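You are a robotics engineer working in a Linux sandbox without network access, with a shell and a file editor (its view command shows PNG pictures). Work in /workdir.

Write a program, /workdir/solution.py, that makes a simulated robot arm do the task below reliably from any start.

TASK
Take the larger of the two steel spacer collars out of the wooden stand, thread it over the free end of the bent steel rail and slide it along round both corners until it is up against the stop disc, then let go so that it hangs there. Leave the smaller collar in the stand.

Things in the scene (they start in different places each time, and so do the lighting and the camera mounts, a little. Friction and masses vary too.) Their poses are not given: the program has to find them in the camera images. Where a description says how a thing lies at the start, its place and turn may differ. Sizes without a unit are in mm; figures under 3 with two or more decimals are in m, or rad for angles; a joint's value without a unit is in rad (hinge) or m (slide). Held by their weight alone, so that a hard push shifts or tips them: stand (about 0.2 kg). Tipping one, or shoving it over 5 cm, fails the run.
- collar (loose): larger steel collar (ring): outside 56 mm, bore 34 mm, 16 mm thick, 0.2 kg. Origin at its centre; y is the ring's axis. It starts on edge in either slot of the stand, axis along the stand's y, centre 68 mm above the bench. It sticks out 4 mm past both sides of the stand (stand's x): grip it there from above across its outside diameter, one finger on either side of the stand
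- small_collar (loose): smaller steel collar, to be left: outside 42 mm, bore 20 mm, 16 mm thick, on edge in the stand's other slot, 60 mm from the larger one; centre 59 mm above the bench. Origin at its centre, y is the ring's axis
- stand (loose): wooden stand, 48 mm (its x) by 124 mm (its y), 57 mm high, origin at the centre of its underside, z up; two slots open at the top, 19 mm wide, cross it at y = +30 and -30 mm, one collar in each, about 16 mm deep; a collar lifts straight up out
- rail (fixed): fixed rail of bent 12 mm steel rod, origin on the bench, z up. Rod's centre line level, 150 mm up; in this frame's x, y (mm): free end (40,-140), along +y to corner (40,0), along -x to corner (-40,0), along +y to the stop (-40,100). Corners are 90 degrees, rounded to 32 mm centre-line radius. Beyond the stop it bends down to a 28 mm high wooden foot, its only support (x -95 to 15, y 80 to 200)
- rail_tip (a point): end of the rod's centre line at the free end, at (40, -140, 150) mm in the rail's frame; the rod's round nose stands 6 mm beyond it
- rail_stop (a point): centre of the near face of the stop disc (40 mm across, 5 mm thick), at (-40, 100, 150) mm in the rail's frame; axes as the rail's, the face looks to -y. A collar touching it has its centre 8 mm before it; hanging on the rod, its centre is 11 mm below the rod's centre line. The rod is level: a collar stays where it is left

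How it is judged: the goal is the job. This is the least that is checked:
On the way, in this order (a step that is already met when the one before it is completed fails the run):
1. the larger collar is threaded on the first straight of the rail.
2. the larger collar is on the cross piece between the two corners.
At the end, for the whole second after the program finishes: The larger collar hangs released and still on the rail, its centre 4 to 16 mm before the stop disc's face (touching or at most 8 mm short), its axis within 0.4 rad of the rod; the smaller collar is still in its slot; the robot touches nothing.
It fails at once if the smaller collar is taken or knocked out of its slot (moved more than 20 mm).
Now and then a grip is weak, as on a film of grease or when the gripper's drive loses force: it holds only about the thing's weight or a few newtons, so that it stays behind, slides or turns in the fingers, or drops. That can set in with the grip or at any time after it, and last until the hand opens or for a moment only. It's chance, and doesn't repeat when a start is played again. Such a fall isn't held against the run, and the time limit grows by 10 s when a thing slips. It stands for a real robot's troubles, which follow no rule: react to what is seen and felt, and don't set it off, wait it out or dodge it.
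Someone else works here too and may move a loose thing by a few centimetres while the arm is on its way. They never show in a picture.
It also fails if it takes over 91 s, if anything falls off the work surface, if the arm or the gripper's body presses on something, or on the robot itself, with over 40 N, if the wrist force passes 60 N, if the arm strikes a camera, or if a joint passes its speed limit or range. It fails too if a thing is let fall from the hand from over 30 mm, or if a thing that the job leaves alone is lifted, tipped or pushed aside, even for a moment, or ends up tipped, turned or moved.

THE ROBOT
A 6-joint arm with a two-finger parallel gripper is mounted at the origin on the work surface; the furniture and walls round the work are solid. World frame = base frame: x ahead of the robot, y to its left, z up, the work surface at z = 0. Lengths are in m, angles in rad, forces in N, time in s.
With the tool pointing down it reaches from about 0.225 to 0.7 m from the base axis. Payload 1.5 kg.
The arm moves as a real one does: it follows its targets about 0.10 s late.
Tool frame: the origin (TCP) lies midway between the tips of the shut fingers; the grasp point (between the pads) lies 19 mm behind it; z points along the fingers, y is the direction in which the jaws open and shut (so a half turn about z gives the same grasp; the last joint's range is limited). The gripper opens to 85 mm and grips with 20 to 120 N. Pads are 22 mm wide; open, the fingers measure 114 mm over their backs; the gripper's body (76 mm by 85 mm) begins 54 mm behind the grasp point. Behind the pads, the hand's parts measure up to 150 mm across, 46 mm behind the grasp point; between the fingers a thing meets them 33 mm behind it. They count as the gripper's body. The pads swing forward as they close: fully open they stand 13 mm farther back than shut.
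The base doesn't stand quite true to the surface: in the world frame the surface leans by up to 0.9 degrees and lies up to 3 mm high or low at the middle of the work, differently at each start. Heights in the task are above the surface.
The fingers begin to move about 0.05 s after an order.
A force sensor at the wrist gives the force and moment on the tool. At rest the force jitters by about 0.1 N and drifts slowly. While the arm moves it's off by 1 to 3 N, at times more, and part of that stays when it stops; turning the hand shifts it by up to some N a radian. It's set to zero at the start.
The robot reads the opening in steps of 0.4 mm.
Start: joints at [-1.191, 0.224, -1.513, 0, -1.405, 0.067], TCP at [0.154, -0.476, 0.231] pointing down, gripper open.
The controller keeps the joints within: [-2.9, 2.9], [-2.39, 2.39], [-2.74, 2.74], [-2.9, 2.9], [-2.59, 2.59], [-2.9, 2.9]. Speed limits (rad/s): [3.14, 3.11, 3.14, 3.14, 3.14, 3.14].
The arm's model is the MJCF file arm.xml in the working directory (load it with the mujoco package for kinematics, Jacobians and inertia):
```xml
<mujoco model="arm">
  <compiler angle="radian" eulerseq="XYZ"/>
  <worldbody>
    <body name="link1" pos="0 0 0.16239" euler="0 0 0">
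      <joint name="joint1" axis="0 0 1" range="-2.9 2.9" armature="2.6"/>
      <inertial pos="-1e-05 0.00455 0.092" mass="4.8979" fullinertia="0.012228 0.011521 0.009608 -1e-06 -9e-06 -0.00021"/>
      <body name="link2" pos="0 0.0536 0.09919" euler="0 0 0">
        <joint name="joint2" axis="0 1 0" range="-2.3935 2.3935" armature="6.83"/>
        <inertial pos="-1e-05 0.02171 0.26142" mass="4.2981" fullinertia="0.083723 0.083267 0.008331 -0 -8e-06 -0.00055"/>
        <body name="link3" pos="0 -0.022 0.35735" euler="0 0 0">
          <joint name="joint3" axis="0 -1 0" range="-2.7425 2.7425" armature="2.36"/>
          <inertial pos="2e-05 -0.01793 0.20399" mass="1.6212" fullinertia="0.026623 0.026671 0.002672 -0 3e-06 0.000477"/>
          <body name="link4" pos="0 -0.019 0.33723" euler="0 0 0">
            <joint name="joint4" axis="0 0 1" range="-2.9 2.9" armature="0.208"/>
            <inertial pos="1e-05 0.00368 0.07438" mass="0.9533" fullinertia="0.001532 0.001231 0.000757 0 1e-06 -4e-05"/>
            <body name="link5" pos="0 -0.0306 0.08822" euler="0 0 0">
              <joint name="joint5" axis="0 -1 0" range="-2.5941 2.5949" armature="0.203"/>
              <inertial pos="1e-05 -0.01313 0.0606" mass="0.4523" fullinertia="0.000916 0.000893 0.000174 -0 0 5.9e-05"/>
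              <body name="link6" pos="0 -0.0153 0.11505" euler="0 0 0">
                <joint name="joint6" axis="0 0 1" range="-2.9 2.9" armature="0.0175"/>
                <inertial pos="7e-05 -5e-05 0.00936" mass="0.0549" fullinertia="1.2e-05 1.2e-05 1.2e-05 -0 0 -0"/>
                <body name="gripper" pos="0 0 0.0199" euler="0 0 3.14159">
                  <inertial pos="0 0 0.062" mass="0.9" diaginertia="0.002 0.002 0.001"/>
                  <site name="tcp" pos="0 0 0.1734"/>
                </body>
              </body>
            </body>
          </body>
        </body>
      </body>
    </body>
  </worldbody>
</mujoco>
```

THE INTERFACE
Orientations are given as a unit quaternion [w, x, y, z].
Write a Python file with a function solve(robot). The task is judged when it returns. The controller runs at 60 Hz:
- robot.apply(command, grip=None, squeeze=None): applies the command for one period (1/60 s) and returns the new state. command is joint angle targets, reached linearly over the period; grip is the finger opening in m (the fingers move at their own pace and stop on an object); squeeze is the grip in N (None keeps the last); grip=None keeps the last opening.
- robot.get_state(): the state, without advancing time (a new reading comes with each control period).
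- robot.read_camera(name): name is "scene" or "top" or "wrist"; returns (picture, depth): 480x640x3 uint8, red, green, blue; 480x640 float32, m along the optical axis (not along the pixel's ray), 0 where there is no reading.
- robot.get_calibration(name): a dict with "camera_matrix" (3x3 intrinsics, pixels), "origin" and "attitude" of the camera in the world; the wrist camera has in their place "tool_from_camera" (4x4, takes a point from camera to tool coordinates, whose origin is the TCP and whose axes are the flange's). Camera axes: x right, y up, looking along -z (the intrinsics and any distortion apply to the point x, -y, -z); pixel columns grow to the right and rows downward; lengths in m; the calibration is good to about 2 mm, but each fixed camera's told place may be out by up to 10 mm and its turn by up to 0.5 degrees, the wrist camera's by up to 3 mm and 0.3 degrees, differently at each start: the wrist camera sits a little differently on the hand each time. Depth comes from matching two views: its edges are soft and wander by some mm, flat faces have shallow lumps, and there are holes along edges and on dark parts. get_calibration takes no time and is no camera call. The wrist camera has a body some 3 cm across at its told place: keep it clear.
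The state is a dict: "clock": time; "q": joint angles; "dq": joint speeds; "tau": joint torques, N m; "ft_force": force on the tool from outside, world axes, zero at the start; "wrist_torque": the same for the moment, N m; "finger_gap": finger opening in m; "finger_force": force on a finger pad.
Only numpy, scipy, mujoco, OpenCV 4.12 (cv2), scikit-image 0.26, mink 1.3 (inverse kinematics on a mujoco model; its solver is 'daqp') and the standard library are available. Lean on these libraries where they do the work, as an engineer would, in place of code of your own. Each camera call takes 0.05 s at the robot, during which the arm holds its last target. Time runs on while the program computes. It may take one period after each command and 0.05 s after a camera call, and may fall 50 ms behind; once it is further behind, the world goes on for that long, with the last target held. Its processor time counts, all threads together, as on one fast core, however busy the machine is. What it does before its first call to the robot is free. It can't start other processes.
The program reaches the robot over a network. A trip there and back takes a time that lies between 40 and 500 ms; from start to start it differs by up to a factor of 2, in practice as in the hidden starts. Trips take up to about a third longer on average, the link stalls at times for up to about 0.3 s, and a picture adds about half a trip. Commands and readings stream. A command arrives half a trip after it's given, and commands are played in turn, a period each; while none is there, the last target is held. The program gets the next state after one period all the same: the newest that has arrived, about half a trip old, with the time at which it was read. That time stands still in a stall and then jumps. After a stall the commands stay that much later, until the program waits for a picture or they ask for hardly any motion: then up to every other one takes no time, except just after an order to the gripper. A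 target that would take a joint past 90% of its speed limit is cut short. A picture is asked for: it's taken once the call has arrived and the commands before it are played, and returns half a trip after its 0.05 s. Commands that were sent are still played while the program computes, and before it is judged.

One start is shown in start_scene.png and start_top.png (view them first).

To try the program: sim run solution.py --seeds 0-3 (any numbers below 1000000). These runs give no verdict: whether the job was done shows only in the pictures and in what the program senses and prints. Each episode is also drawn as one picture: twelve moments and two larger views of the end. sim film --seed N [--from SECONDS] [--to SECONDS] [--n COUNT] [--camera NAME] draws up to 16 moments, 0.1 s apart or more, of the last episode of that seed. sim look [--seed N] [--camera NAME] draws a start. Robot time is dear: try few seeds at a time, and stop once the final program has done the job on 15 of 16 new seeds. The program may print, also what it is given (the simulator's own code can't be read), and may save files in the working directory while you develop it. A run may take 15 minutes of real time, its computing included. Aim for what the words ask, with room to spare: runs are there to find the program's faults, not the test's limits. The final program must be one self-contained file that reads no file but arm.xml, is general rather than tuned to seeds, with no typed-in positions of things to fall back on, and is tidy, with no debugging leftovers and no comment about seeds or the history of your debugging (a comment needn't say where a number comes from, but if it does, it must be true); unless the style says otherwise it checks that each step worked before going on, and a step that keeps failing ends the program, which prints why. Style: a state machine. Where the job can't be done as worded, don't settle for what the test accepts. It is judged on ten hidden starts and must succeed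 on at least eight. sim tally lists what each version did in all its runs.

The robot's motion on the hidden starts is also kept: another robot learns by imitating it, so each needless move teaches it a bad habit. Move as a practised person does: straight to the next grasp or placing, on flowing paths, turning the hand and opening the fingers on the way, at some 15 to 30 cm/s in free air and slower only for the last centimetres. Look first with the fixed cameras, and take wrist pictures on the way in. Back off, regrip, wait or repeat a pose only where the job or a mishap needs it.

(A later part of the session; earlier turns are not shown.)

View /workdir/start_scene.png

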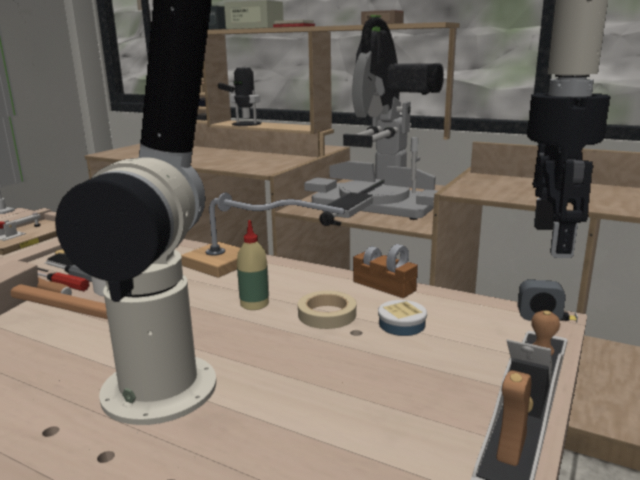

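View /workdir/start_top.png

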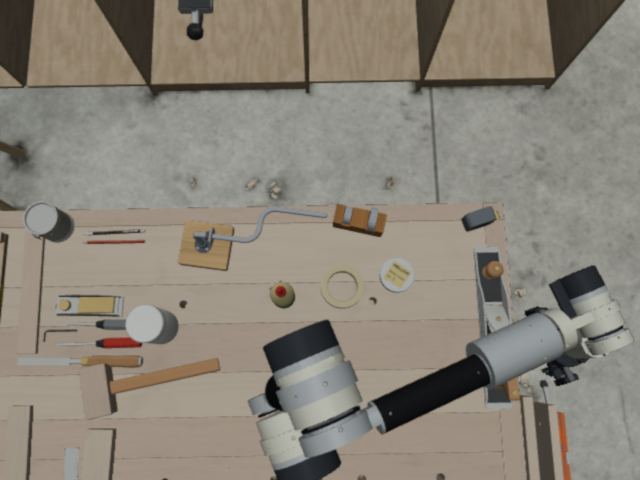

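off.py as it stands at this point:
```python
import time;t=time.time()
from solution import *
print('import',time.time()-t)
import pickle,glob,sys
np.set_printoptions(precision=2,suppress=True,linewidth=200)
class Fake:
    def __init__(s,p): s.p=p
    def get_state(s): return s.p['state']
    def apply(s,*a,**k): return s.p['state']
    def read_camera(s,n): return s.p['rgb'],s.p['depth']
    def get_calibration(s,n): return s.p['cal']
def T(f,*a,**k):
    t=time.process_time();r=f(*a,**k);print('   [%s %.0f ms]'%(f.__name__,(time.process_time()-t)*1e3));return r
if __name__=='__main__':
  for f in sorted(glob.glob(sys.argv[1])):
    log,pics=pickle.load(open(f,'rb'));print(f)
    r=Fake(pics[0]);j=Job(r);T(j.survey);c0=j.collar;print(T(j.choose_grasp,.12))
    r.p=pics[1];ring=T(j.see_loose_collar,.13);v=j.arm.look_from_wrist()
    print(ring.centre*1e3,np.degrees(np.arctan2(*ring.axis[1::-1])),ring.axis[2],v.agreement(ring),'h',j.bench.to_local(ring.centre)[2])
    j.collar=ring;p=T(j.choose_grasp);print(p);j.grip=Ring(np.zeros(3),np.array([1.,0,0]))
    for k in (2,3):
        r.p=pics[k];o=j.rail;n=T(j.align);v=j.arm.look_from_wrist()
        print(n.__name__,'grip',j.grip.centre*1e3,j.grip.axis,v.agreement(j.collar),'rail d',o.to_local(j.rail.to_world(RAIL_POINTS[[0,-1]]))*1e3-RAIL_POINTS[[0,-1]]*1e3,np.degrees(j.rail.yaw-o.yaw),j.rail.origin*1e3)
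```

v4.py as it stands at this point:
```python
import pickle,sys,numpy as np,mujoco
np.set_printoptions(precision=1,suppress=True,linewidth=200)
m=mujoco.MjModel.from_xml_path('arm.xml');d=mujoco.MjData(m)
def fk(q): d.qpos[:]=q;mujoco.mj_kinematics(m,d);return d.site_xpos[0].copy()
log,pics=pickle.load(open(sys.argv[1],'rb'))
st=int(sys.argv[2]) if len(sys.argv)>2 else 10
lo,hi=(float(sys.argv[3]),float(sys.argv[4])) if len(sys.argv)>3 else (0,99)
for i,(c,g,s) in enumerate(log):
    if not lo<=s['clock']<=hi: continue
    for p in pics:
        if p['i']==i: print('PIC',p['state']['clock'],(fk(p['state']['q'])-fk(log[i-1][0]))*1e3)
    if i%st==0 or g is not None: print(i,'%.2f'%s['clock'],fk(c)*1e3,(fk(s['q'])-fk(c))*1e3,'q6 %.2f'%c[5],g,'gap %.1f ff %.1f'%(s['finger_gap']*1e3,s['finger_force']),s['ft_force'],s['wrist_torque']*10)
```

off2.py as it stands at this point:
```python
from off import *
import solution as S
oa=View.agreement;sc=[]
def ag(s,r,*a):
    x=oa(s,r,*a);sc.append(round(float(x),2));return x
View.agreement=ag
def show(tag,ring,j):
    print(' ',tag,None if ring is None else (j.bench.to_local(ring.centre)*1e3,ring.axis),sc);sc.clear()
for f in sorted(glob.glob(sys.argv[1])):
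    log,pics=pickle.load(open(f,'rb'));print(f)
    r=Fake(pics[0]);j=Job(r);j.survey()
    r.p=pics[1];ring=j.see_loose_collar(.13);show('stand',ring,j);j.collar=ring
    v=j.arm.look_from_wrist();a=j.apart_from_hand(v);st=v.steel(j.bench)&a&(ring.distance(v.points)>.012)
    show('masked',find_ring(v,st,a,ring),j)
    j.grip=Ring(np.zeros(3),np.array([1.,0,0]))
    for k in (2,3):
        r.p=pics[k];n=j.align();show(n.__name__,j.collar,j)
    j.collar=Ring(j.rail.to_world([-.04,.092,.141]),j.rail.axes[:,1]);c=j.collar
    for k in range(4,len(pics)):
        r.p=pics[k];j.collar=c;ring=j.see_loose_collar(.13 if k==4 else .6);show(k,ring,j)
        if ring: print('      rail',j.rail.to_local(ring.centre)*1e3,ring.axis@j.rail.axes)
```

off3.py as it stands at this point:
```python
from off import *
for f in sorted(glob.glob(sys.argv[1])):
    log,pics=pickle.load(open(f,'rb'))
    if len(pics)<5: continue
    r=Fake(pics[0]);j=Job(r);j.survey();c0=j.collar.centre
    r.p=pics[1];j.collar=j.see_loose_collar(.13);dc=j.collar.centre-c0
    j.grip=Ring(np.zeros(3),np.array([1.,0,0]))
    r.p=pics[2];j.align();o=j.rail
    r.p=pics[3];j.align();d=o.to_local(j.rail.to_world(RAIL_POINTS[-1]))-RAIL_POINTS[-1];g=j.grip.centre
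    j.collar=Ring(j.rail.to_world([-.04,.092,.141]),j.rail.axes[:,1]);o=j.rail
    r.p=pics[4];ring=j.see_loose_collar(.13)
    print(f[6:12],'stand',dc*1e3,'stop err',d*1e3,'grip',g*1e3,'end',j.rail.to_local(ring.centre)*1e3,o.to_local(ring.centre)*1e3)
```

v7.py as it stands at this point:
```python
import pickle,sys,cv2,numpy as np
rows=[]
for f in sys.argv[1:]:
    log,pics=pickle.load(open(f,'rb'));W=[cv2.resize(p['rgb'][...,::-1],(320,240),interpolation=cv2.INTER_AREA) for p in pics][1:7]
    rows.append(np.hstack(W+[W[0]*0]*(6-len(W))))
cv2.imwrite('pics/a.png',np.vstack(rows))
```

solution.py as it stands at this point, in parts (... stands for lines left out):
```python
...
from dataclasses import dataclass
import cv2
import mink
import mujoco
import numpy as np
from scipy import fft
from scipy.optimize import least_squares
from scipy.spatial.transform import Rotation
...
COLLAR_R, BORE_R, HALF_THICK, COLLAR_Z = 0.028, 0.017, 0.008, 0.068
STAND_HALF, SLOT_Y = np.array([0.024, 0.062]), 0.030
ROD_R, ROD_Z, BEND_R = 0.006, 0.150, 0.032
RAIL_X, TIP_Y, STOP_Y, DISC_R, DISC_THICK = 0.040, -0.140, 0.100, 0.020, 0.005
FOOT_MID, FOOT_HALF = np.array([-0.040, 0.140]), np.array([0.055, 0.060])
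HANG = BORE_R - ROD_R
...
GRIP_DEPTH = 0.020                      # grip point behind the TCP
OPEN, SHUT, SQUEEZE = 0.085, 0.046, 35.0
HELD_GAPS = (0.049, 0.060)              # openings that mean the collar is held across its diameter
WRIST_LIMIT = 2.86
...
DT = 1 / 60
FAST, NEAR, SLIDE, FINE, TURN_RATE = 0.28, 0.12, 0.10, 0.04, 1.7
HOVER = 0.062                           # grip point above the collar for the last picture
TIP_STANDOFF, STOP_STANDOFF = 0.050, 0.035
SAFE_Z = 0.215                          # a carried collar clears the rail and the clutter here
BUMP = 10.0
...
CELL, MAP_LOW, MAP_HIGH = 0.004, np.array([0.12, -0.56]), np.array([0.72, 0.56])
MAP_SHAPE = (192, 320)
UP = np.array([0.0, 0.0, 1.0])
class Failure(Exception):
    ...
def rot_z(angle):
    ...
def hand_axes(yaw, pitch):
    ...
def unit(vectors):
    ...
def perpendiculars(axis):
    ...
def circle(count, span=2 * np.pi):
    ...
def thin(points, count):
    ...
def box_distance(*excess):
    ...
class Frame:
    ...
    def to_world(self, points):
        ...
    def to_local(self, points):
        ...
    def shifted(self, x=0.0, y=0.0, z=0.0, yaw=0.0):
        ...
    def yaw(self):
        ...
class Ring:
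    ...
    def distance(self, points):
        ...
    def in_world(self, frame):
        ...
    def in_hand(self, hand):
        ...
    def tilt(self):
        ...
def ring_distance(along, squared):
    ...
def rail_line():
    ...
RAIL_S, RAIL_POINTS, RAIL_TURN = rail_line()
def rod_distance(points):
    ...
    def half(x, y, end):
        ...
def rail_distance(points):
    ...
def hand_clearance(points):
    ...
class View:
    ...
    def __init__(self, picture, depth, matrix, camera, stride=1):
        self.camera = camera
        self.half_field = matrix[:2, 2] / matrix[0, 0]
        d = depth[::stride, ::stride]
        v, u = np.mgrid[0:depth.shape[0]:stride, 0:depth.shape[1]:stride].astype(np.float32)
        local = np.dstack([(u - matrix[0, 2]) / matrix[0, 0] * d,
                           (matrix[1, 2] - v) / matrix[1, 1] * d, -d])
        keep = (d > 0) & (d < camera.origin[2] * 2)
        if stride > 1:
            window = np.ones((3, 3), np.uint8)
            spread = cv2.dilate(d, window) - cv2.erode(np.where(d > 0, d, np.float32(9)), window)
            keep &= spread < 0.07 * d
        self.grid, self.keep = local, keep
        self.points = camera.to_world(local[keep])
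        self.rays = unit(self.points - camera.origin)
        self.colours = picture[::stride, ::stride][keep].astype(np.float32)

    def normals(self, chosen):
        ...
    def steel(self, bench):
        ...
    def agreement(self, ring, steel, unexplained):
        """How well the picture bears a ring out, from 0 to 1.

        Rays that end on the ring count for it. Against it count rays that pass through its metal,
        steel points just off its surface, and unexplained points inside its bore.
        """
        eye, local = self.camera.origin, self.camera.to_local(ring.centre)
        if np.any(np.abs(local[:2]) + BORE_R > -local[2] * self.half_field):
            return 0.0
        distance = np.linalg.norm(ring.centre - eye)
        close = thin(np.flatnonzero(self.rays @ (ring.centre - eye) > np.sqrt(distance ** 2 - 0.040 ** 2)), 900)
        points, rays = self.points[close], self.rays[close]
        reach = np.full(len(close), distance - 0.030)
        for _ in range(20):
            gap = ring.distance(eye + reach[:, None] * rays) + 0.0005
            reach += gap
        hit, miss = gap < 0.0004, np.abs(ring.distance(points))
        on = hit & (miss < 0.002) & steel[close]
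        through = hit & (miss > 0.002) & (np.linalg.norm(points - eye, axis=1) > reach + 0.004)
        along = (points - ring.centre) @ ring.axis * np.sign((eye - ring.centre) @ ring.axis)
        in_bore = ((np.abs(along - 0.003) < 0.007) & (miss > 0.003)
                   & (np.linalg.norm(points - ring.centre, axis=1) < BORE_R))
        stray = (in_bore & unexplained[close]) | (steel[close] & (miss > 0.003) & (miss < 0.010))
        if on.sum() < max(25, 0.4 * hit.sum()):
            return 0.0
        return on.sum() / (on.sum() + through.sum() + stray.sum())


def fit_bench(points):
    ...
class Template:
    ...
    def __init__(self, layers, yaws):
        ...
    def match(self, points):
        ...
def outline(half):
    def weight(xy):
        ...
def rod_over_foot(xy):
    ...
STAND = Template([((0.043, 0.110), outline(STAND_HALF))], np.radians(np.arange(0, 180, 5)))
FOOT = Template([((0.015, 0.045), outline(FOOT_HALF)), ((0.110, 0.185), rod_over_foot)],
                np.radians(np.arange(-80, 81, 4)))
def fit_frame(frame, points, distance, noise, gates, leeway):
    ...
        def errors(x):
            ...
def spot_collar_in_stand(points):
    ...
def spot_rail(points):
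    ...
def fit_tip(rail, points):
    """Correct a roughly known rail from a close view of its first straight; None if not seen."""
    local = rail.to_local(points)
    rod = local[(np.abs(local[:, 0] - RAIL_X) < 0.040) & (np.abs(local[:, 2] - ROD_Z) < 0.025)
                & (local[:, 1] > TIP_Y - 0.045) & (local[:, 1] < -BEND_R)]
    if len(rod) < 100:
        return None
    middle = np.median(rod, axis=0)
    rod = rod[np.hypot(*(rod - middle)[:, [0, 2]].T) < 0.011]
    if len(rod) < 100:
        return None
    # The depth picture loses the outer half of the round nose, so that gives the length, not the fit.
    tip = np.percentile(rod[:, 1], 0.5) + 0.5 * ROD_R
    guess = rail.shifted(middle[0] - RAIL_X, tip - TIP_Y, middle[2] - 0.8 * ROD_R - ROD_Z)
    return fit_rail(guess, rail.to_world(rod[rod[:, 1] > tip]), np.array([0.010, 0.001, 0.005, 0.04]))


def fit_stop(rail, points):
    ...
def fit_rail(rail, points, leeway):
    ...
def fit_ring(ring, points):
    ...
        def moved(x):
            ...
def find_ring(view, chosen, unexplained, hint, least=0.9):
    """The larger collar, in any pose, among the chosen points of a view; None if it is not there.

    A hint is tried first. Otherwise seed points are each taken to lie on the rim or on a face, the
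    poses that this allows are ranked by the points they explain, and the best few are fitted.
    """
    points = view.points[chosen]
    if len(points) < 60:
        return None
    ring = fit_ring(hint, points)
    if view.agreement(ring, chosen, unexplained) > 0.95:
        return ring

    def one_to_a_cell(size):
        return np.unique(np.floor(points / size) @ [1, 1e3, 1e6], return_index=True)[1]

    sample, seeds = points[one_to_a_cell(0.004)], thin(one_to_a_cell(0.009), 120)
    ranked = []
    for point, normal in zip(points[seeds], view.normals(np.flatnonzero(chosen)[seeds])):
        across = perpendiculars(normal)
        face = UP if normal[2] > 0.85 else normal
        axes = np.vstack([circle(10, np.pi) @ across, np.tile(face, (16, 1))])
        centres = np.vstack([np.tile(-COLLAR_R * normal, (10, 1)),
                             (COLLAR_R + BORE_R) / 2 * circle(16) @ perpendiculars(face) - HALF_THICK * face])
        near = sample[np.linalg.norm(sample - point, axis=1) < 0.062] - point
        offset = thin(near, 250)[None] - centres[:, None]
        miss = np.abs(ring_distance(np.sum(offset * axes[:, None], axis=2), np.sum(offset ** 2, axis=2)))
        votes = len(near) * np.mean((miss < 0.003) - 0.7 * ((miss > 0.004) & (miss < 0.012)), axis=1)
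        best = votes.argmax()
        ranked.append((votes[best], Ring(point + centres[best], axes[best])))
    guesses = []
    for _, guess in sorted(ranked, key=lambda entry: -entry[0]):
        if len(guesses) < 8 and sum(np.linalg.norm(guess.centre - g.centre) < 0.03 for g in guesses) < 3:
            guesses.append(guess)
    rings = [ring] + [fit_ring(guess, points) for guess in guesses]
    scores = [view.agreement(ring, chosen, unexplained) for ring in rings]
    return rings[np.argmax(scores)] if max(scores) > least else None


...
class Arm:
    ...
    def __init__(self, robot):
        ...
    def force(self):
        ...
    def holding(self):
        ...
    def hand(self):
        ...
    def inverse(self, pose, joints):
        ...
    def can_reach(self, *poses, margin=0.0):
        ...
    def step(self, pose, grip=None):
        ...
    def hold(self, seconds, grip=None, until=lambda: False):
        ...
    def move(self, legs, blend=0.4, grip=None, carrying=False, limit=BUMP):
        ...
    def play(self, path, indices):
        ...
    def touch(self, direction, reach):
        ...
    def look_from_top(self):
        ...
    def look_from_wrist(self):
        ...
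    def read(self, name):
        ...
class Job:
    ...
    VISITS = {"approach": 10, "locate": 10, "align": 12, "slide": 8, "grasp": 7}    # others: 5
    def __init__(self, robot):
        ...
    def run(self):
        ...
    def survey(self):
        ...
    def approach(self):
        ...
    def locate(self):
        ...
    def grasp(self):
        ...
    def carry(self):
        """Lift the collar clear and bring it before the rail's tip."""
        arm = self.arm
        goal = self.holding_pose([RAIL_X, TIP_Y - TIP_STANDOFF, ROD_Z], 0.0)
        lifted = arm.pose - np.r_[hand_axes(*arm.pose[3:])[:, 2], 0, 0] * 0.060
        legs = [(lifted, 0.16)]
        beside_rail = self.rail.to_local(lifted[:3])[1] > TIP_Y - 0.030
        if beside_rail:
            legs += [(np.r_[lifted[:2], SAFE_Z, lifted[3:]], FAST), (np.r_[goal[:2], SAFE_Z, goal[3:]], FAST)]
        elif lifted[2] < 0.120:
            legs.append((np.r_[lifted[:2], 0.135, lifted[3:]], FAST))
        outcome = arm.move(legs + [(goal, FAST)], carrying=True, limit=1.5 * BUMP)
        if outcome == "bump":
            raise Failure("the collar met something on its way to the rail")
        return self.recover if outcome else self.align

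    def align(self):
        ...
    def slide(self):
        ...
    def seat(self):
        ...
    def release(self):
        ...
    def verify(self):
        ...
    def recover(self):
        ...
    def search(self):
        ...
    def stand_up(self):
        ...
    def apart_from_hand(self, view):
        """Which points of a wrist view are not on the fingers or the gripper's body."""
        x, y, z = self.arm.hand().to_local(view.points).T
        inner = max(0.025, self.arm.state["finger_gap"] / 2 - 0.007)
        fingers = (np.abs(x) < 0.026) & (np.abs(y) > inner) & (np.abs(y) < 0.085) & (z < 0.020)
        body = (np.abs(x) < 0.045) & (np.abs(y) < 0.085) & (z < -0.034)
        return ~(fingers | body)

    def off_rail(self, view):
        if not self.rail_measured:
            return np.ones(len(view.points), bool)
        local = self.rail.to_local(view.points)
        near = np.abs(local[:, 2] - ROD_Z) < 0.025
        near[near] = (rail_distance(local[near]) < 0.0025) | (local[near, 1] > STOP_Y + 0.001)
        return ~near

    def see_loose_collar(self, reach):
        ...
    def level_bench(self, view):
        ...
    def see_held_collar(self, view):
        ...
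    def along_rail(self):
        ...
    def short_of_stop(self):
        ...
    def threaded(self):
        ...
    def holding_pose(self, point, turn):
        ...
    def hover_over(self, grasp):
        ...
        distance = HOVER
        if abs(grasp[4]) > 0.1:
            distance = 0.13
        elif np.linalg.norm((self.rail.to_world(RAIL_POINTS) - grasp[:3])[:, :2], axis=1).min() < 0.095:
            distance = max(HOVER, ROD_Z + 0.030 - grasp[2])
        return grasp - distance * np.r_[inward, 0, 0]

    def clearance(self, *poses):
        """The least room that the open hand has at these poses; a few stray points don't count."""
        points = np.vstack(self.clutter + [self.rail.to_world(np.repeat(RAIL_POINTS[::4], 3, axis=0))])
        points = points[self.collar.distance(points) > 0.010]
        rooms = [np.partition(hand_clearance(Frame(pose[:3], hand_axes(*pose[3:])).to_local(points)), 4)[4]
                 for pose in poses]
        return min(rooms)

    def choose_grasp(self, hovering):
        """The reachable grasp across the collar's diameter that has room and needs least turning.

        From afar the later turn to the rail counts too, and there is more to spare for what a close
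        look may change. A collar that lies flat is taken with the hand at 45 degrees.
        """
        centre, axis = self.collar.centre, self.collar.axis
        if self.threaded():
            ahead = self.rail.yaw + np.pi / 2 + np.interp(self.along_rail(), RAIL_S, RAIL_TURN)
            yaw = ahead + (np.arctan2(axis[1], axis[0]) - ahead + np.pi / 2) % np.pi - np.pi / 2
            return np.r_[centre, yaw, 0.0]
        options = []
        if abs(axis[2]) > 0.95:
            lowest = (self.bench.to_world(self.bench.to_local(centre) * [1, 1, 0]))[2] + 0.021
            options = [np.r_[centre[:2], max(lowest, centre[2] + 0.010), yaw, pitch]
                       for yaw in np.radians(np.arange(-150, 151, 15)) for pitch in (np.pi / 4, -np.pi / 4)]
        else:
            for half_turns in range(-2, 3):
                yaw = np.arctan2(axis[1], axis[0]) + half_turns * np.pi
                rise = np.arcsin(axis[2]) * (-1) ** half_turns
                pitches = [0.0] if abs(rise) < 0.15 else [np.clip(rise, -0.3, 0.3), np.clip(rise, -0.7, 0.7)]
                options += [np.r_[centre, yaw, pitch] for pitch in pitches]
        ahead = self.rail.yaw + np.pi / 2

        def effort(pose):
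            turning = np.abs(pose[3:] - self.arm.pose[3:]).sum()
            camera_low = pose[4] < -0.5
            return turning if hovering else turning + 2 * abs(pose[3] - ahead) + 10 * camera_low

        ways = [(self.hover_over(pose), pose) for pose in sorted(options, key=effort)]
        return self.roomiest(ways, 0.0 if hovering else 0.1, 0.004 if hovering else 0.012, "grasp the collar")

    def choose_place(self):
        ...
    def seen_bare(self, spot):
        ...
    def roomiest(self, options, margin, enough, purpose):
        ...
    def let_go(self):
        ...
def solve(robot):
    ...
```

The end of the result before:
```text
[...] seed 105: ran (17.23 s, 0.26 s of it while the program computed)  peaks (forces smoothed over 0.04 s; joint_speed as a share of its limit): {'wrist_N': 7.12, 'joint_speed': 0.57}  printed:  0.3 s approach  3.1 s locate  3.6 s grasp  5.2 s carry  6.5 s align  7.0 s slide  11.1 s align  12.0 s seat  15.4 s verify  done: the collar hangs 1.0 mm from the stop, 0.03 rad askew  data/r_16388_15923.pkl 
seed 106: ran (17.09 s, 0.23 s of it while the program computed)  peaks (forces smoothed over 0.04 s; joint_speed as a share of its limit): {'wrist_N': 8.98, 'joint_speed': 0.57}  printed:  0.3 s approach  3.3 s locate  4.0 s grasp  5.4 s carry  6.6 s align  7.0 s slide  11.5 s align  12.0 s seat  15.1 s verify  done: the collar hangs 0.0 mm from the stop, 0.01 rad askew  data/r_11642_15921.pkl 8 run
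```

```bash
cd /workdir; python - <<'E'
s=open('solution.py').read()
def R(a,b):
    global s
    assert s.count(a)==1,a
    s=s.replace(a,b)
def B(a,b,new):
    global s
    i=s.index(a);j=s.index(b,i);s=s[:i]+new+s[j:]
B("        points = np.vstack(self.clutter + [self.rail.to_world(np.repeat","\n    def choose_grasp","""        clutter, rod = np.vstack(self.clutter), self.rail.to_world(RAIL_POINTS[::4])
        clutter = clutter[self.collar.distance(clutter) > 0.010]
        benefit = 0.0 if self.rail_measured else 0.015      # of the doubt about the top camera
        rooms = []
        for pose in poses:
            hand = Frame(pose[:3], hand_axes(*pose[3:]))
            rooms.append(hand_clearance(hand.to_local(rod)).min() - ROD_R + benefit)
            rooms.extend(np.sort(hand_clearance(hand.to_local(clutter)))[4:5])
        return min(rooms)
""")
R("pitches = [0.0] if abs(rise) < 0.15 else [np.clip(rise, -0.3, 0.3), np.clip(rise, -0.7, 0.7)]\n                options += [np.r_[centre, yaw, pitch] for pitch in pitches]",
"pitches = [0.0, 0.25, -0.25] if abs(rise) < 0.15 else [np.clip(rise, -p, p) for p in (0.3, 0.7)]\n                options += [np.r_[centre, yaw, pitch] for pitch in pitches]")
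R("""        lifted = arm.pose - np.r_[hand_axes(*arm.pose[3:])[:, 2], 0, 0] * 0.060
        legs = [(lifted, 0.16)]
""","""        leaning = abs(arm.pose[4]) > 0.1
        lifted = self.hover_over(arm.pose) if leaning else arm.pose + [0, 0, HOVER, 0, 0]
        legs = [(arm.pose + [0, 0, 0.022, 0, 0], 0.16), (lifted, 0.16)]
""")
open('solution.py','w').write(s)
E
cat > mov.py <<'E'


_spot=spot_collar_in_stand
def spot_collar_in_stand(p):
    r=_spot(p); a=ANG
    return Ring(r.centre+.045*np.array([np.cos(a),np.sin(a),0]),rot_z(.25*np.sign(np.sin(a+.3)))@r.axis)
E
mv data/r_* old/
f(){ grep -vE "drawn|s  (survey|release)" | tr -s ' ' | tr '\n' ' ' | sed 's/seed /\nseed /g;s/(forces[^)]*)//g'; }
i=0; for a in 1.4 -1.7 0.0; do i=$((i+1)); (cat solution.py; echo "ANG=$a"; cat mov.py rec.py) > tm$i.py; sim run tm$i.py --seeds $((20+i)) | f; done
(cat solution.py; echo "TIMES=[0.75]"; cat drop.py rec.py) > td.py; sim run td.py --seeds 18,24,25 | f
```

```text

seed 21: ran (18.92 s, 0.19 s of it while the program computed)  peaks : {'wrist_N': 8.26, 'joint_speed': 0.56}  printed:  0.3 s approach  2.7 s locate  3.4 s grasp  5.4 s carry  7.3 s align  8.0 s slide  12.2 s align  13.0 s seat  16.9 s verify  done: the collar hangs 0.0 mm from the stop, 0.02 rad askew  data/r_18292_16008.pkl 1 run 
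seed 22: ran (18.04 s, 0.23 s of it while the program computed)  peaks : {'wrist_N': 7.27, 'joint_speed': 0.56}  printed:  0.3 s approach  3.0 s locate  3.5 s grasp  5.6 s carry  7.1 s align  7.8 s slide  12.2 s align  12.7 s seat  16.1 s verify  done: the collar hangs 0.0 mm from the stop, 0.01 rad askew  data/r_17250_16038.pkl 1 run 
seed 23: ran (17.18 s, 0.19 s of it while the program computed)  peaks : {'wrist_N': 7.47, 'joint_speed': 0.56}  printed:  0.2 s approach  3.1 s locate  3.5 s grasp  5.3 s carry  6.4 s align  6.8 s slide  11.3 s align  11.9 s seat  15.3 s verify  done: the collar hangs 0.0 mm from the stop, 0.02 rad askew  data/r_14032_16070.pkl 1 run 
seed 18: ran (30.07 s, 1.77 s of it while the program computed)  peaks : {'wrist_N': 3.47, 'joint_speed': 0.72}  printed:  forced drop after 0.75  0.4 s approach  3.1 s locate  3.8 s grasp  5.3 s carry  6.5 s align  7.2 s recover  7.2 s search  8.5 s approach  10.3 s locate  10.9 s search  12.8 s approach  14.5 s locate  15.2 s search  17.2 s approach  19.1 s locate  19.7 s search  21.7 s approach  23.6 s locate  24.1 s search  26.1 s approach  28.0 s locate  stopped: the step 'search' keeps failing  data/r_11835_16113.pkl 
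seed 24: ran (48.78 s, 0.97 s of it while the program computed)  peaks : {'wrist_N': 21.01, 'joint_speed': 0.73}  printed:  forced drop after 0.75  0.3 s approach  2.6 s locate  3.1 s grasp  4.6 s carry  6.3 s recover  6.3 s search  11.6 s approach  13.0 s locate  13.5 s grasp  15.6 s carry  17.7 s align  18.2 s slide  22.4 s align  23.1 s seat  26.5 s verify  27.1 s search  28.4 s approach  29.1 s locate  29.7 s grasp  31.2 s align  the collar is not seen in the fingers  31.8 s recover  33.0 s locate  33.5 s grasp  35.1 s align  the collar is not seen in the fingers  35.7 s recover  36.8 s locate  37.4 s grasp  39.0 s align  the collar is not seen in the fingers  39.5 s recover  40.7 s locate  41.2 s grasp  42.8 s align  the collar is not seen in the fingers  43.3 s recover  44.5 s locate  45.0 s grasp  46.6 s align  the collar is not seen in the fingers  stopped: the step 'recover' keeps failing  data/r_14859_16135.pkl 
seed 25: ran (13.37 s, 0.44 s of it while the program computed)  peaks : {'wrist_N': 4.65, 'joint_speed': 0.44}  printed:  forced drop after 0.75  0.3 s approach  3.2 s locate  3.7 s grasp  5.1 s carry  6.3 s align  6.8 s recover  6.8 s search  stopped: the collar is nowhere to be seen  data/r_16166_16094.pkl 3 run
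```

```bash
cd /workdir; cat > v7.py <<'E'
import pickle,sys,cv2,numpy as np
W=[]
for f in sys.argv[1:]:
    log,pics=pickle.load(open(f,'rb'));w=[cv2.putText(cv2.resize(p['rgb'][...,::-1],(384,288),interpolation=cv2.INTER_AREA),str(i),(5,20),0,.7,(0,0,255),2) for i,p in enumerate(pics)][1:(16 if '14859' in f else 6)]
    W+=w+[w[0]*0]*(-len(w)%5)
cv2.imwrite('pics/a.png',np.vstack([np.hstack(W[i:i+5]) for i in range(0,len(W),5)]))
E
python v7.py data/r_11835* data/r_14859* data/r_16166*; ls pics | tail -30 | grep _25
```

View /workdir/pics/a.png

```text
film_42_25.png
```

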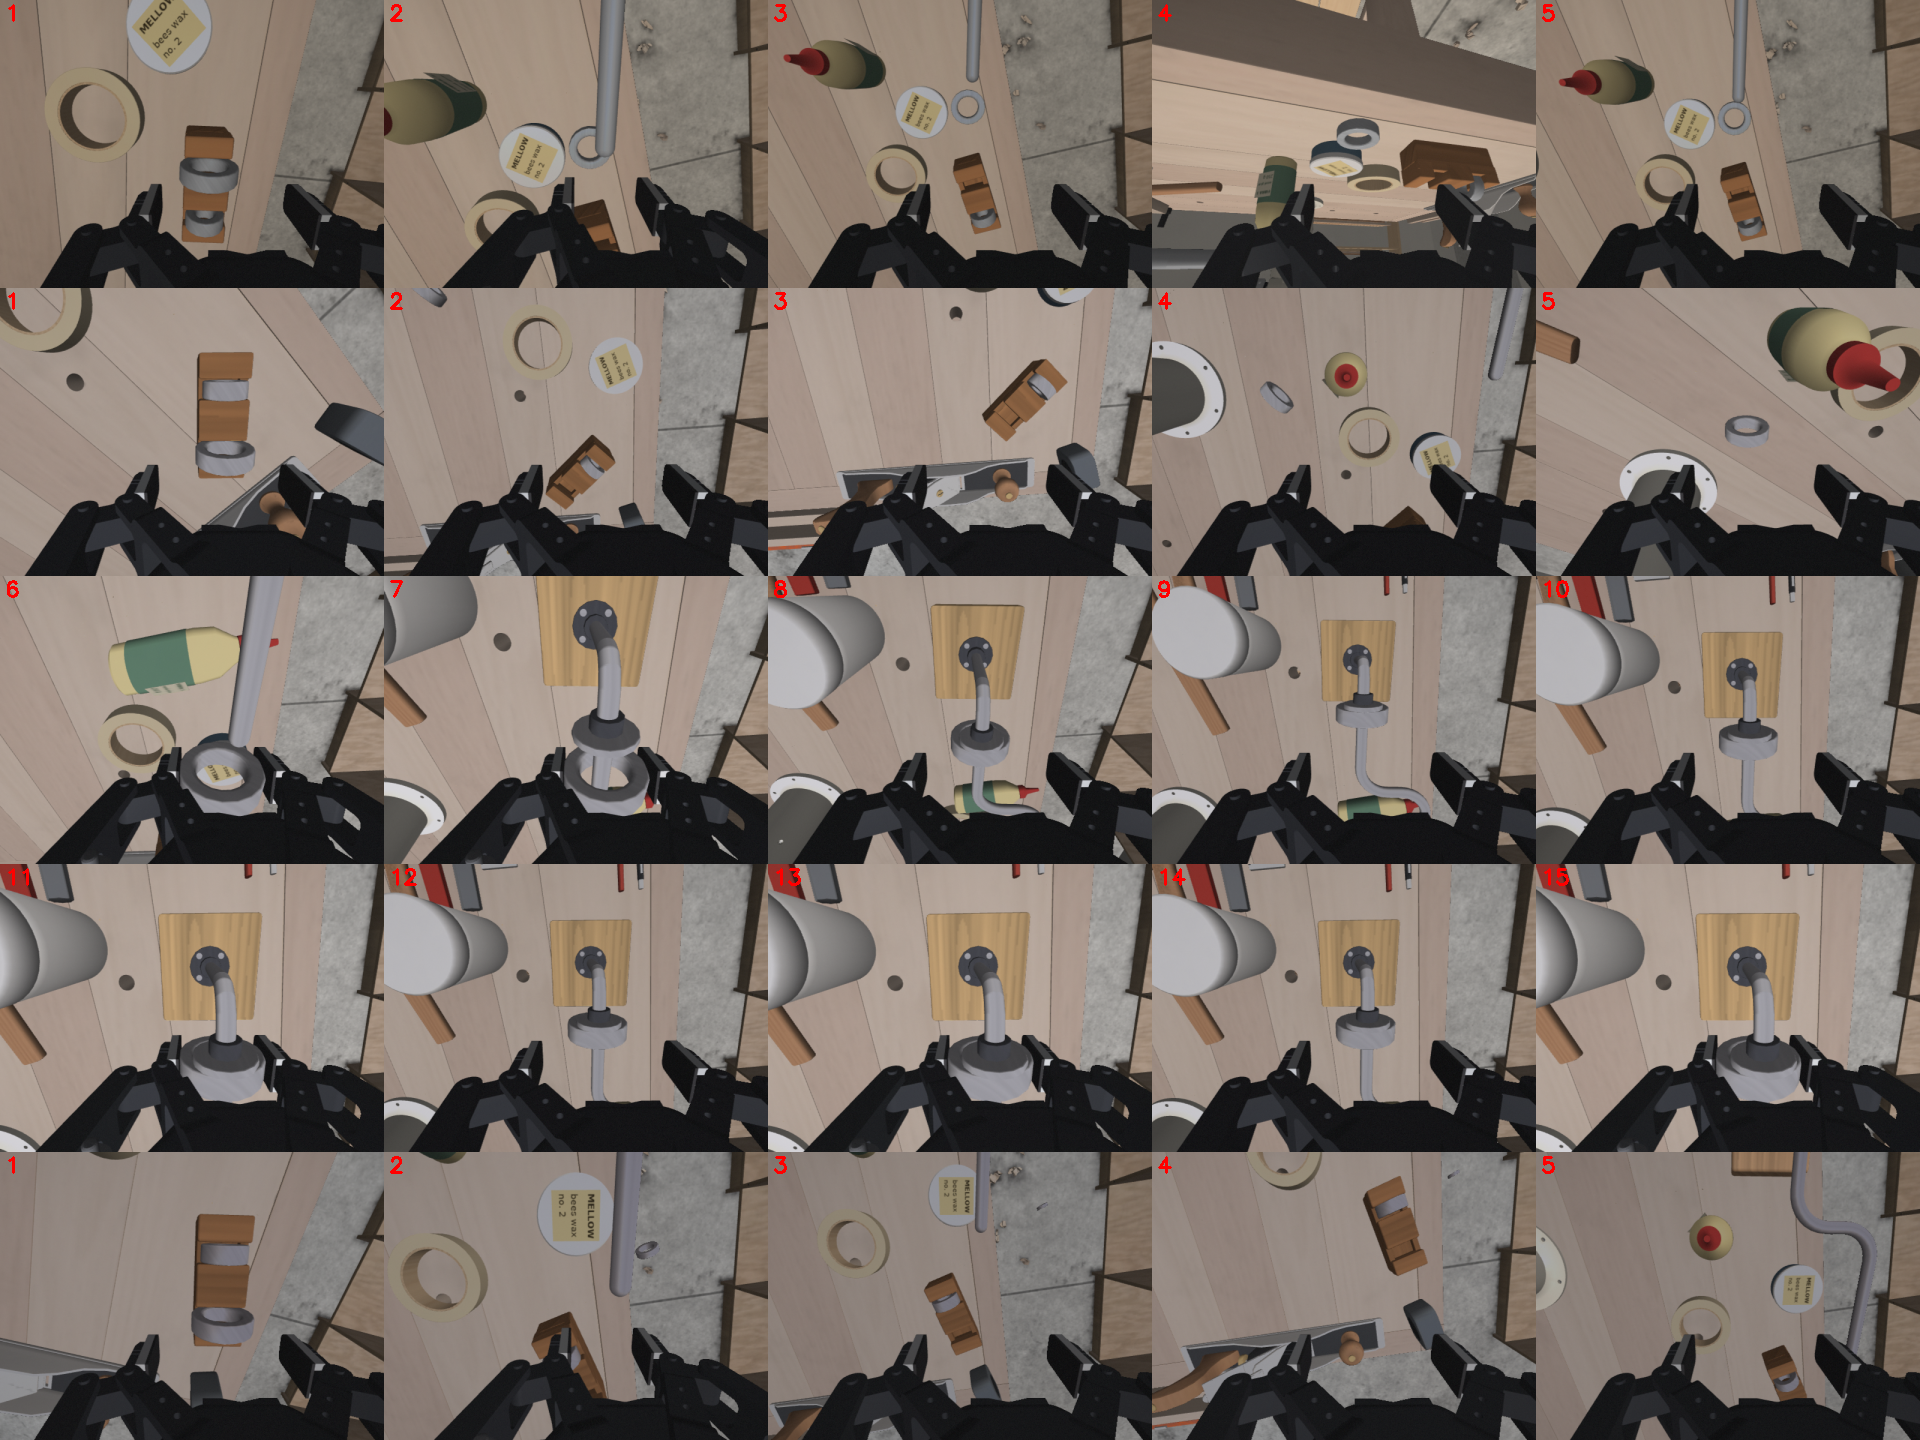

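```bash
cd /workdir; sed -i 's/keep = (d > 0) & (d < camera.origin\[2\] \* 2)/keep = d > 0/' solution.py; cat > replay.py <<'E'
from off import *
import solution as S
class Rep:
    def __init__(s,f): s.log,s.pics=pickle.load(open(f,'rb'));s.i=0;s.k=-1;s.st=s.pics[0]['state']
    def get_state(s): return s.st
    def apply(s,*a,**k):
        lim=s.pics[s.k+1]['i'] if s.k+1<len(s.pics) else len(s.log)
        s.st=s.log[min(s.i,lim-1)][2];s.i+=1;return s.st
    def read_camera(s,n):
        s.k+=1
        if s.k>=len(s.pics): sys.exit()
        p=s.pics[s.k];s.i=p['i'];s.st=p['state'];print('  pic',s.k);return p['rgb'],p['depth']
    def get_calibration(s,n): return s.pics[s.k]['cal']
r=Rep(glob.glob(sys.argv[1])[0]);j=Job(r)
oa=View.agreement
def ag(s,ring,*a):
    x=oa(s,ring,*a);print('     %.2f'%x,j.rail.to_local(ring.centre)*1e3,ring.axis@j.rail.axes,j.rail.origin*1e3,round(j.rail.yaw,3));return x
View.agreement=ag
try: j.run()
except Failure as e: print(e)
E
python replay.py 'data/r_14859*' | sed -n '/pic 6/,/pic 12/p'; python replay.py 'data/r_11835*' | sed -n '/pic 4/,/pic 5/p'
```

```text
  pic 6
     1.00 [  36.72 -191.05  148.34] [ 0.01  1.   -0.02] [401.   161.23  -1.32] -0.087
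 18.2 s  slide
 22.4 s  align
  pic 7
     1.00 [-39.99  64.99 149.53] [ 0.01  1.   -0.01] [405.82 149.47   1.82] -0.098
 23.1 s  seat
 25.4 s  release
 26.5 s  verify
  pic 8
     0.00 [-39.49  91.79 139.64] [-0.    1.   -0.01] [402.99 146.44   0.1 ] -0.099
     0.00 [-39.49  91.79 139.64] [-0.    1.   -0.01] [402.99 146.44   0.1 ] -0.099
     0.00 [-39.49  91.79 139.64] [ 0.   -1.    0.01] [402.99 146.44   0.1 ] -0.099
     0.00 [-39.49  91.79 139.64] [ 0.   -1.    0.01] [402.99 146.44   0.1 ] -0.099
     0.00 [-39.5   91.81 139.64] [ 0.   -1.    0.01] [402.99 146.44   0.1 ] -0.099
     0.00 [-35.25 137.55  24.74] [-0.01  0.04  1.  ] [402.99 146.44   0.1 ] -0.099
     0.64 [-37.09 136.98  24.25] [-0.01  0.01  1.  ] [402.99 146.44   0.1 ] -0.099
     0.62 [-35.65 137.26  24.57] [-0.01  0.03  1.  ] [402.99 146.44   0.1 ] -0.099
     0.00 [-41.68 167.19  47.1 ] [0.95 0.08 0.29] [402.99 146.44   0.1 ] -0.099
     0.00 [-51.19 157.06  58.13] [0.76 0.63 0.11] [402.99 146.44   0.1 ] -0.099
 27.1 s  search
  pic 9
     1.00 [-39.49  92.08 139.63] [ 0.01  1.   -0.01] [403.6  146.22   1.44] -0.099
 28.4 s  approach
 29.1 s  locate
  pic 10
     1.00 [-39.85  91.98 139.47] [ 0.02  1.   -0.02] [403.21 146.74   0.85] -0.099
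 29.7 s  grasp
 31.2 s  align
  pic 11
     0.00 [-40.51  92.32 139.44] [0.01 1.   0.  ] [403.21 146.74   0.85] -0.099
     0.00 [-40.51  92.32 139.44] [0.01 1.   0.  ] [403.21 146.74   0.85] -0.099
     0.00 [-40.51  92.36 139.44] [-0.01 -1.    0.01] [403.21 146.74   0.85] -0.099
     0.00 [-40.51  92.36 139.44] [-0.01 -1.    0.01] [403.21 146.74   0.85] -0.099
     0.00 [-40.51  92.32 139.44] [0.01 1.   0.  ] [403.21 146.74   0.85] -0.099
     0.00 [-75.33  86.77 144.98] [ 0.3  -0.95 -0.1 ] [403.21 146.74   0.85] -0.099
     0.00 [-54.75 107.07 100.51] [ 0.01 -1.    0.06] [403.21 146.74   0.85] -0.099
     0.00 [-65.1  74.8 168.5] [ 0.35 -0.01 -0.94] [403.21 146.74   0.85] -0.099
     0.00 [-32.99  70.96 176.27] [-0.09 -0.11 -0.99] [403.21 146.74   0.85] -0.099
the collar is not seen in the fingers
 31.8 s  recover
 33.0 s  locate
  pic 12
  pic 4
     0.85 [  37.53 -199.32   11.32] [-0.01  0.01  1.  ] [459.44 156.73   1.15] -0.265
     0.85 [  37.53 -199.32   11.32] [-0.01  0.01  1.  ] [459.44 156.73   1.15] -0.265
     0.84 [  37.54 -199.33   11.31] [ 0.01 -0.01 -1.  ] [459.44 156.73   1.15] -0.265
     0.85 [  37.53 -199.32   11.32] [ 0.01 -0.01 -1.  ] [459.44 156.73   1.15] -0.265
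     0.84 [  37.54 -199.33   11.31] [ 0.01 -0.01 -1.  ] [459.44 156.73   1.15] -0.265
     0.56 [ -23.65 -200.42   24.84] [0.03 0.06 1.  ] [459.44 156.73   1.15] -0.265
     0.55 [ -23.36 -201.05   24.9 ] [0.03 0.06 1.  ] [459.44 156.73   1.15] -0.265
     0.54 [ -22.86 -201.99   24.75] [0.02 0.05 1.  ] [459.44 156.73   1.15] -0.265
     0.00 [ -25.42 -184.8     7.63] [ 0.41  0.84 -0.37] [459.44 156.73   1.15] -0.265
     0.57 [ -68.52 -302.43   21.64] [0.05 0.12 0.99] [459.44 156.73   1.15] -0.265
 10.9 s  search
  pic 5
```

```bash
cd /workdir; cat > dbg.py <<'E'
import sys;sys.argv=['','data/r_14859*']
from off import *
import solution as S
ot=S.fit_tip
def ft(rail,points):
    L=rail.to_local(points);m=(np.abs(L[:,0]-.04)<.04)&(np.abs(L[:,2]-.15)<.04)
    print('coarse',rail.origin*1e3);im=np.zeros((400,900,3),'u1')
    for c,o in((0,0),(2,200)): im[(o+100-(L[m,c]-(.04,0,.15)[c])*2400).astype(int).clip(0,399),((L[m,1]+.2)*4000).astype(int).clip(0,899)]=255
    im[:,240]=(0,0,255);cv2.imwrite('pics/a.png',im)
    r=ot(rail,points);print(rail.to_local(r.to_world(RAIL_POINTS[0]))*1e3);sys.exit()
S.fit_tip=ft
exec(open('replay.py').read())
E
python dbg.py | tail -3; python v4.py data/r_14859* 12 15.5 23
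```

View /workdir/pics/a.png

```text
     1.00 [  36.72 -191.05  148.34] [ 0.01  1.   -0.02] [401.   161.23  -1.32] -0.087
coarse [401.   161.23  -1.32]
[  44.32 -151.67  153.28]
768 15.54 [171.5 -20.    3. ] [0.  0.4 0. ] q6 -0.33 None gap 64.6 ff 0.0 [ 0.7 -0.5  0.2] [ 0.9 -1.   0.3]
780 15.75 [171.5 -20.    4.6] [ 0.2  0.1 -1.4] q6 -0.33 None gap 53.5 ff 32.9 [-1.1  2.5 20.8] [ 0.3  8.8 -1.4]
792 15.99 [172.7 -19.1  25.5] [ -1.1  -0.8 -22.3] q6 -0.34 None gap 53.5 ff 32.9 [-0.9  2.6 20.8] [ 0.2  8.7 -1.3]
804 16.18 [179.1 -14.1  56.2] [ -8.5  -6.3 -51.2] q6 -0.34 None gap 53.5 ff 37.1 [ 1.4 -0.3 -3.2] [ 2.  -3.   0.2]
816 16.39 [186.6  -8.3  86.8] [-17.4 -13.4 -59.6] q6 -0.33 None gap 53.5 ff 37.1 [ 0.8 -0.6 -1.4] [ 1.5 -1.9  0.2]
828 16.55 [195.5  -3.  116.4] [-19.4 -14.8 -64.6] q6 -0.34 None gap 53.5 ff 37.1 [ 0.4 -1.3 -0.9] [ 1.5 -2.1  0.2]
840 16.80 [231.8  -6.5 128.5] [-45.8  -4.1 -38.8] q6 -0.47 None gap 53.5 ff 37.1 [-0.1 -0.2 -1.9] [ 1.7 -2.   0.2]
852 16.98 [287.5 -16.1 128.1] [-91.4  10.3 -13.3] q6 -0.68 None gap 53.5 ff 37.1 [-0.9 -2.6 -2.3] [ 1.5 -1.4  0.1]
864 17.19 [343.7 -25.7 127.5] [-105.1   17.    -0.5] q6 -0.89 None gap 53.5 ff 37.1 [ 0.8 -1.4 -1.9] [ 1.8 -1.7  0.4]
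876 17.38 [398.5 -34.9 126.9] [-109.5   17.2   -1.2] q6 -1.10 None gap 53.5 ff 37.2 [-0.3  0.  -4.3] [ 2.  -1.1  0.2]
888 17.57 [422.4 -38.8 126.7] [-82.   12.5  -1.6] q6 -1.19 None gap 53.5 ff 37.2 [ 0.1  0.1 -1.2] [ 2.4 -0.8  0.2]
900 17.80 [422.8 -38.9 126.7] [-20.9   2.5  -2.5] q6 -1.19 None gap 53.5 ff 37.2 [ 2.4  0.  -2.1] [ 2.5 -1.4  0.4]
PIC 18.1667 [-2.1 -0.2 -1.6]
912 18.38 [425.3 -33.3 128.1] [-3.3 -5.7 -2. ] q6 -1.18 None gap 53.5 ff 37.1 [ 0.7 -0.  -2.5] [ 2.8 -0.1  0.4]
924 18.59 [429.9 -18.7 130.4] [ -6.8 -20.1  -3.5] q6 -1.15 None gap 53.5 ff 37.1 [ 0.7 -0.  -2.4] [2.7 0.  0.3]
936 18.73 [431.1  -6.7 130.6] [ -2.5 -27.8  -0.6] q6 -1.13 None gap 53.5 ff 37.1 [ 2.1 -0.2 -1.7] [ 2.1 -0.4  0.4]
948 18.98 [432.6   9.  130.8] [ -1.4 -24.6  -0.1] q6 -1.10 None gap 53.5 ff 37.1 [ 1.2 -0.2 -2.1] [ 2.7 -0.3  0.5]
960 19.18 [434.6  28.9 131.1] [ -2.9 -32.1  -0.4] q6 -1.06 None gap 53.5 ff 37.1 [ 1.3 -0.  -1.3] [ 2.3 -0.3  0.5]
972 19.32 [436.6  48.8 131.4] [ -3.8 -40.1  -0.5] q6 -1.03 None gap 53.5 ff 37.1 [ 0.5 -0.3 -2.4] [ 2.6 -0.5  0.2]
984 19.57 [438.5  68.7 131.7] [ -3.5 -35.7  -0.5] q6 -0.99 None gap 53.5 ff 37.1 [ 1.9  0.6 -2.6] [ 2.9 -0.2  0.4]
996 19.77 [440.5  88.6 132. ] [ -3.6 -36.6  -0.5] q6 -0.96 None gap 53.5 ff 37.1 [ 0.6 -0.7 -2.3] [ 2.7 -0.3  0.4]
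1008 19.98 [442.4 107.2 132.3] [ -3.6 -35.3  -0.5] q6 -0.98 None gap 53.5 ff 37.1 [ 1.4 -0.1 -1.5] [ 2.7 -0.4  0.3]
1020 20.12 [442.7 119.4 132.5] [ -2.6 -34.2  -0.5] q6 -1.23 None gap 53.5 ff 37.1 [ 1.6 -0.4 -1.5] [ 2.5 -0.2  0.3]
1032 20.38 [439.2 130.1 132.6] [  2.4 -20.   -0.7] q6 -1.52 None gap 53.5 ff 37.1 [ 0.1 -0.5 -1.9] [3.  0.1 0.2]
1044 20.59 [432.3 139.1 132.6] [  9.4 -16.3  -1.8] q6 -1.84 None gap 53.5 ff 37.1 [ 0.3 -0.5 -2.6] [2.6 0.7 0.4]
1056 20.73 [422.8 145.3 132.6] [ 16.7 -15.3  -1.5] q6 -2.21 None gap 53.5 ff 37.1 [ 1.9  0.2 -0.5] [2.5 1.1 0.5]
1068 20.96 [407.4 148.3 132.6] [25.6 -8.9 -0.5] q6 -2.39 None gap 53.5 ff 37.1 [ 1.  -1.  -1.9] [1.5 1.8 0.4]
1080 21.12 [393.8 149.6 132.5] [30.8 -3.3 -0.6] q6 -2.07 None gap 53.5 ff 37.2 [-1.  -1.  -2.2] [-2.3  4.3 -1.1]
1092 21.38 [384.  153.4 132.5] [23.  -4.2  0. ] q6 -1.67 None gap 53.5 ff 37.2 [ 0.7  0.7 -2. ] [0.2 3.2 0.2]
1104 21.57 [376.1 160.2 132.6] [27.1 -9.8 -0. ] q6 -1.31 None gap 53.5 ff 37.2 [ 2.7  0.9 -1.5] [0.4 1.8 0.2]
1116 21.77 [370.9 169.3 132.7] [ 18.2 -18.5  -0.7] q6 -1.00 None gap 53.5 ff 37.2 [-0.2  1.  -2.8] [0.8 2.8 0.3]
1128 21.98 [369.4 181.6 132.9] [ 10.3 -25.3  -0.9] q6 -0.75 None gap 53.5 ff 37.2 [ 0.3  0.7 -1.1] [1.9 1.9 0.3]
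1140 22.19 [371.1 200.9 133.2] [  2.8 -37.6  -0.4] q6 -0.70 None gap 53.5 ff 37.2 [ 0.9  0.  -2.5] [2.4 1.4 0.3]
1152 22.39 [372.1 211.1 133.3] [ -2.5 -36.9  -0.5] q6 -0.69 None gap 53.5 ff 37.2 [ 2.1  0.3 -1.8] [2.6 0.2 0.3]
```

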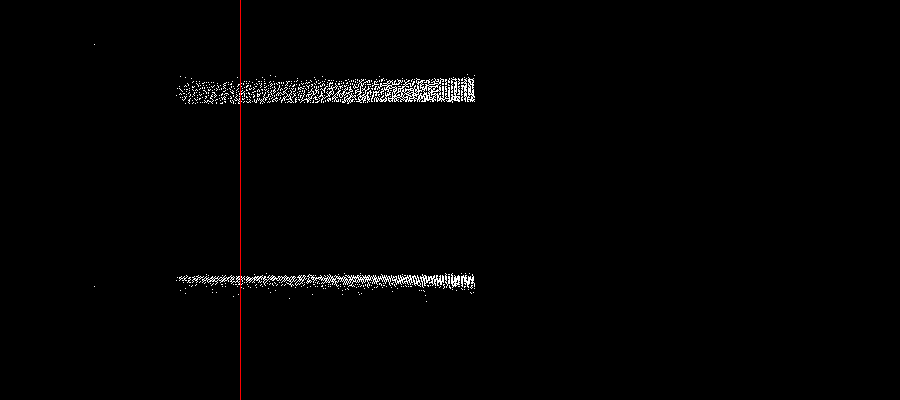

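```bash
cd /workdir; python - <<'E'
s=open('solution.py').read()
def R(a,b):
    global s
    assert s.count(a)==1,a
    s=s.replace(a,b)
R("if on.sum() < max(25, 0.4 * hit.sum()):","if on.sum() < max(25, 0.15 * hit.sum(), 0.4 * np.sum(hit & unexplained[close])):")
R("""    if view.agreement(ring, chosen, unexplained) > 0.95:
""","""    as_expected = np.linalg.norm(ring.centre - hint.centre) < 0.006
    if view.agreement(ring, chosen, unexplained) > (0.8 if as_expected else 0.95):
""")
R("np.percentile(rod[:, 1], 0.5) + 0.5 * ROD_R","np.sort(rod[:, 1])[3] + 0.5 * ROD_R")
R("""        beside_rail = self.rail.to_local(lifted[:3])[1] > TIP_Y - 0.030
        if beside_rail:
""","""        if not self.way_is_free(lifted, goal):
""")
R("""    def clearance(self""",'''    def way_is_free(self, start, goal):
        """Whether a carry to the tip at the rod's height passes neither the rail nor anything tall."""
        tall = np.vstack(self.clutter)
        tall = tall[(tall[:, 2] > 0.110) & (rail_distance(self.rail.to_local(tall)) > 0.040)]
        way = np.linspace(start[:2], goal[:2], 15)
        in_the_way = np.linalg.norm(tall[:, None, :2] - way, axis=2).min(axis=1) < 0.085
        return in_the_way.sum() < 5 and self.rail.to_local(start[:3])[1] < TIP_Y - 0.030

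    def clearance(self''')
R("""    def off_rail(self, view):
""","""    def off_rail(self, view):
        \"\"\"Which points are not on the rail, once that is known well enough to tell.\"\"\"
""")
open('solution.py','w').write(s)
E
mv data/r_* old/
OMP_NUM_THREADS=1 python off2.py 'old/r_1[2-7]*_15[123]*' | grep -E "masked|None" | cut -c1-120 | awk '{print $1,$2}' | sort | uniq -c
OMP_NUM_THREADS=1 python off3.py 'old/r_*_15[389]*' | cut -c1-140; python replay.py 'old/r_14859*' | sed -n '/pic 8/,/pic 9/p' | head -4
f(){ grep -vE "drawn|s  (survey|release)" | tr -s ' ' | tr '\n' ' ' | sed 's/seed /\nseed /g;s/(forces[^)]*)//g'; }
(cat solution.py; echo "TIMES=[0.75]"; cat drop.py rec.py) > td.py; sim run td.py --seeds 18,24 | f
```

```text
      2 10 None
      2 11 None
      1 12 None
      1 13 None
      3 6 None
      2 7 None
      3 8 None
      3 9 None
     12 masked None
import 1.1843492984771729
11642_ stand [0.4  1.63 2.24] stop err [-0.36  1.6  -0.18] grip [-0.34  1.52  0.17] end [-39.94  92.35 139.17] [-40.76  91.97 139.33]
12036_ stand [-2.22  0.96  1.45] stop err [-5.46 -3.86  0.69] grip [-0.25  1.36 -0.18] end [-40.13  91.66 139.08] [-40.27  90.29 139.34]
12938_ stand [ 2.12 -9.45 -0.58] stop err [-1.42 -0.55 -0.37] grip [0.29 1.02 0.22] end [-40.18  91.88 138.87] [-40.67  91.29 139.23]
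13862_ stand [ -2.63 -20.51   3.1 ] stop err [-4.07 -3.23 -0.18] grip [0.16 2.26 0.29] end [-40.32  91.77 138.73] [-40.63  91.02 139.34]
14535_ stand [-0.49 14.28 -2.37] stop err [ 0.32 -0.03  2.01] grip [-0.16  0.76  0.24] end [-39.91  91.91 139.32] [-40.19  91.4  139.27]
14782_ stand [ 5.59 -4.42  5.95] stop err [-3.93 -1.6   0.93] grip [0.17 0.33 0.52] end [-40.59  92.01 139.27] [-41.04  91.88 139.39]
15266_ stand [-6.14 -3.87 -3.75] stop err [-4.44 -2.59  0.58] grip [-0.45  2.47  0.06] end [-40.22  91.97 139.27] [-40.28  91.44 139.32]
15782_ stand [ 1.15  8.17 -4.66] stop err [0.44 0.86 1.74] grip [-1.39  1.41  1.21] end [-40.11  91.96 139.31] [-40.44  90.31 139.32]
16388_ stand [ -6.34 -12.61   2.34] stop err [-2.11 -0.16 -2.26] grip [-0.43  3.69  0.51] end [-39.5   91.45 138.68] [-39.82  90.8  139.38]
17081_ stand [-10.7   -7.47 -10.64] stop err [ 0.14 -0.67 -0.09] grip [-0.07  0.65  0.05] end [-40.11  91.52 139.01] [-40.67  90.96 139.37]
17721_ stand [-11.65 -11.37  -5.93] stop err [-1.03 -0.1  -0.01] grip [-0.64  2.76 -0.15] end [-39.58  91.51 139.01] [-40.09  91.04 139.11]
  pic 8
     0.98 [-39.5   91.79 139.64] [-0.    1.   -0.01] [403.02 146.44   0.1 ] -0.099
done: the collar hangs 0.0 mm from the stop, 0.01 rad askew

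seed 18: ran (16.63 s, 0.39 s of it while the program computed)  peaks : {'wrist_N': 6.86, 'joint_speed': 0.68}  printed:  forced drop after 0.75  0.4 s approach  3.1 s locate  3.9 s grasp  5.3 s carry  6.5 s align  7.2 s recover  7.2 s search  8.5 s approach  10.3 s locate  10.9 s grasp  13.0 s stand_up  stopped: there is no room to stand the collar up  data/r_11835_16252.pkl 
seed 24: ran (29.18 s, 0.51 s of it while the program computed)  peaks : {'wrist_N': 21.46, 'joint_speed': 0.78}  printed:  forced drop after 0.75  0.3 s approach  2.6 s locate  3.1 s grasp  4.7 s carry  6.3 s recover  6.3 s search  11.6 s approach  13.1 s locate  13.7 s grasp  15.7 s carry  18.3 s align  18.8 s slide  23.1 s align  23.7 s seat  27.1 s verify  done: the collar hangs 0.0 mm from the stop, 0.01 rad askew  data/r_14859_16264.pkl 2 run
```

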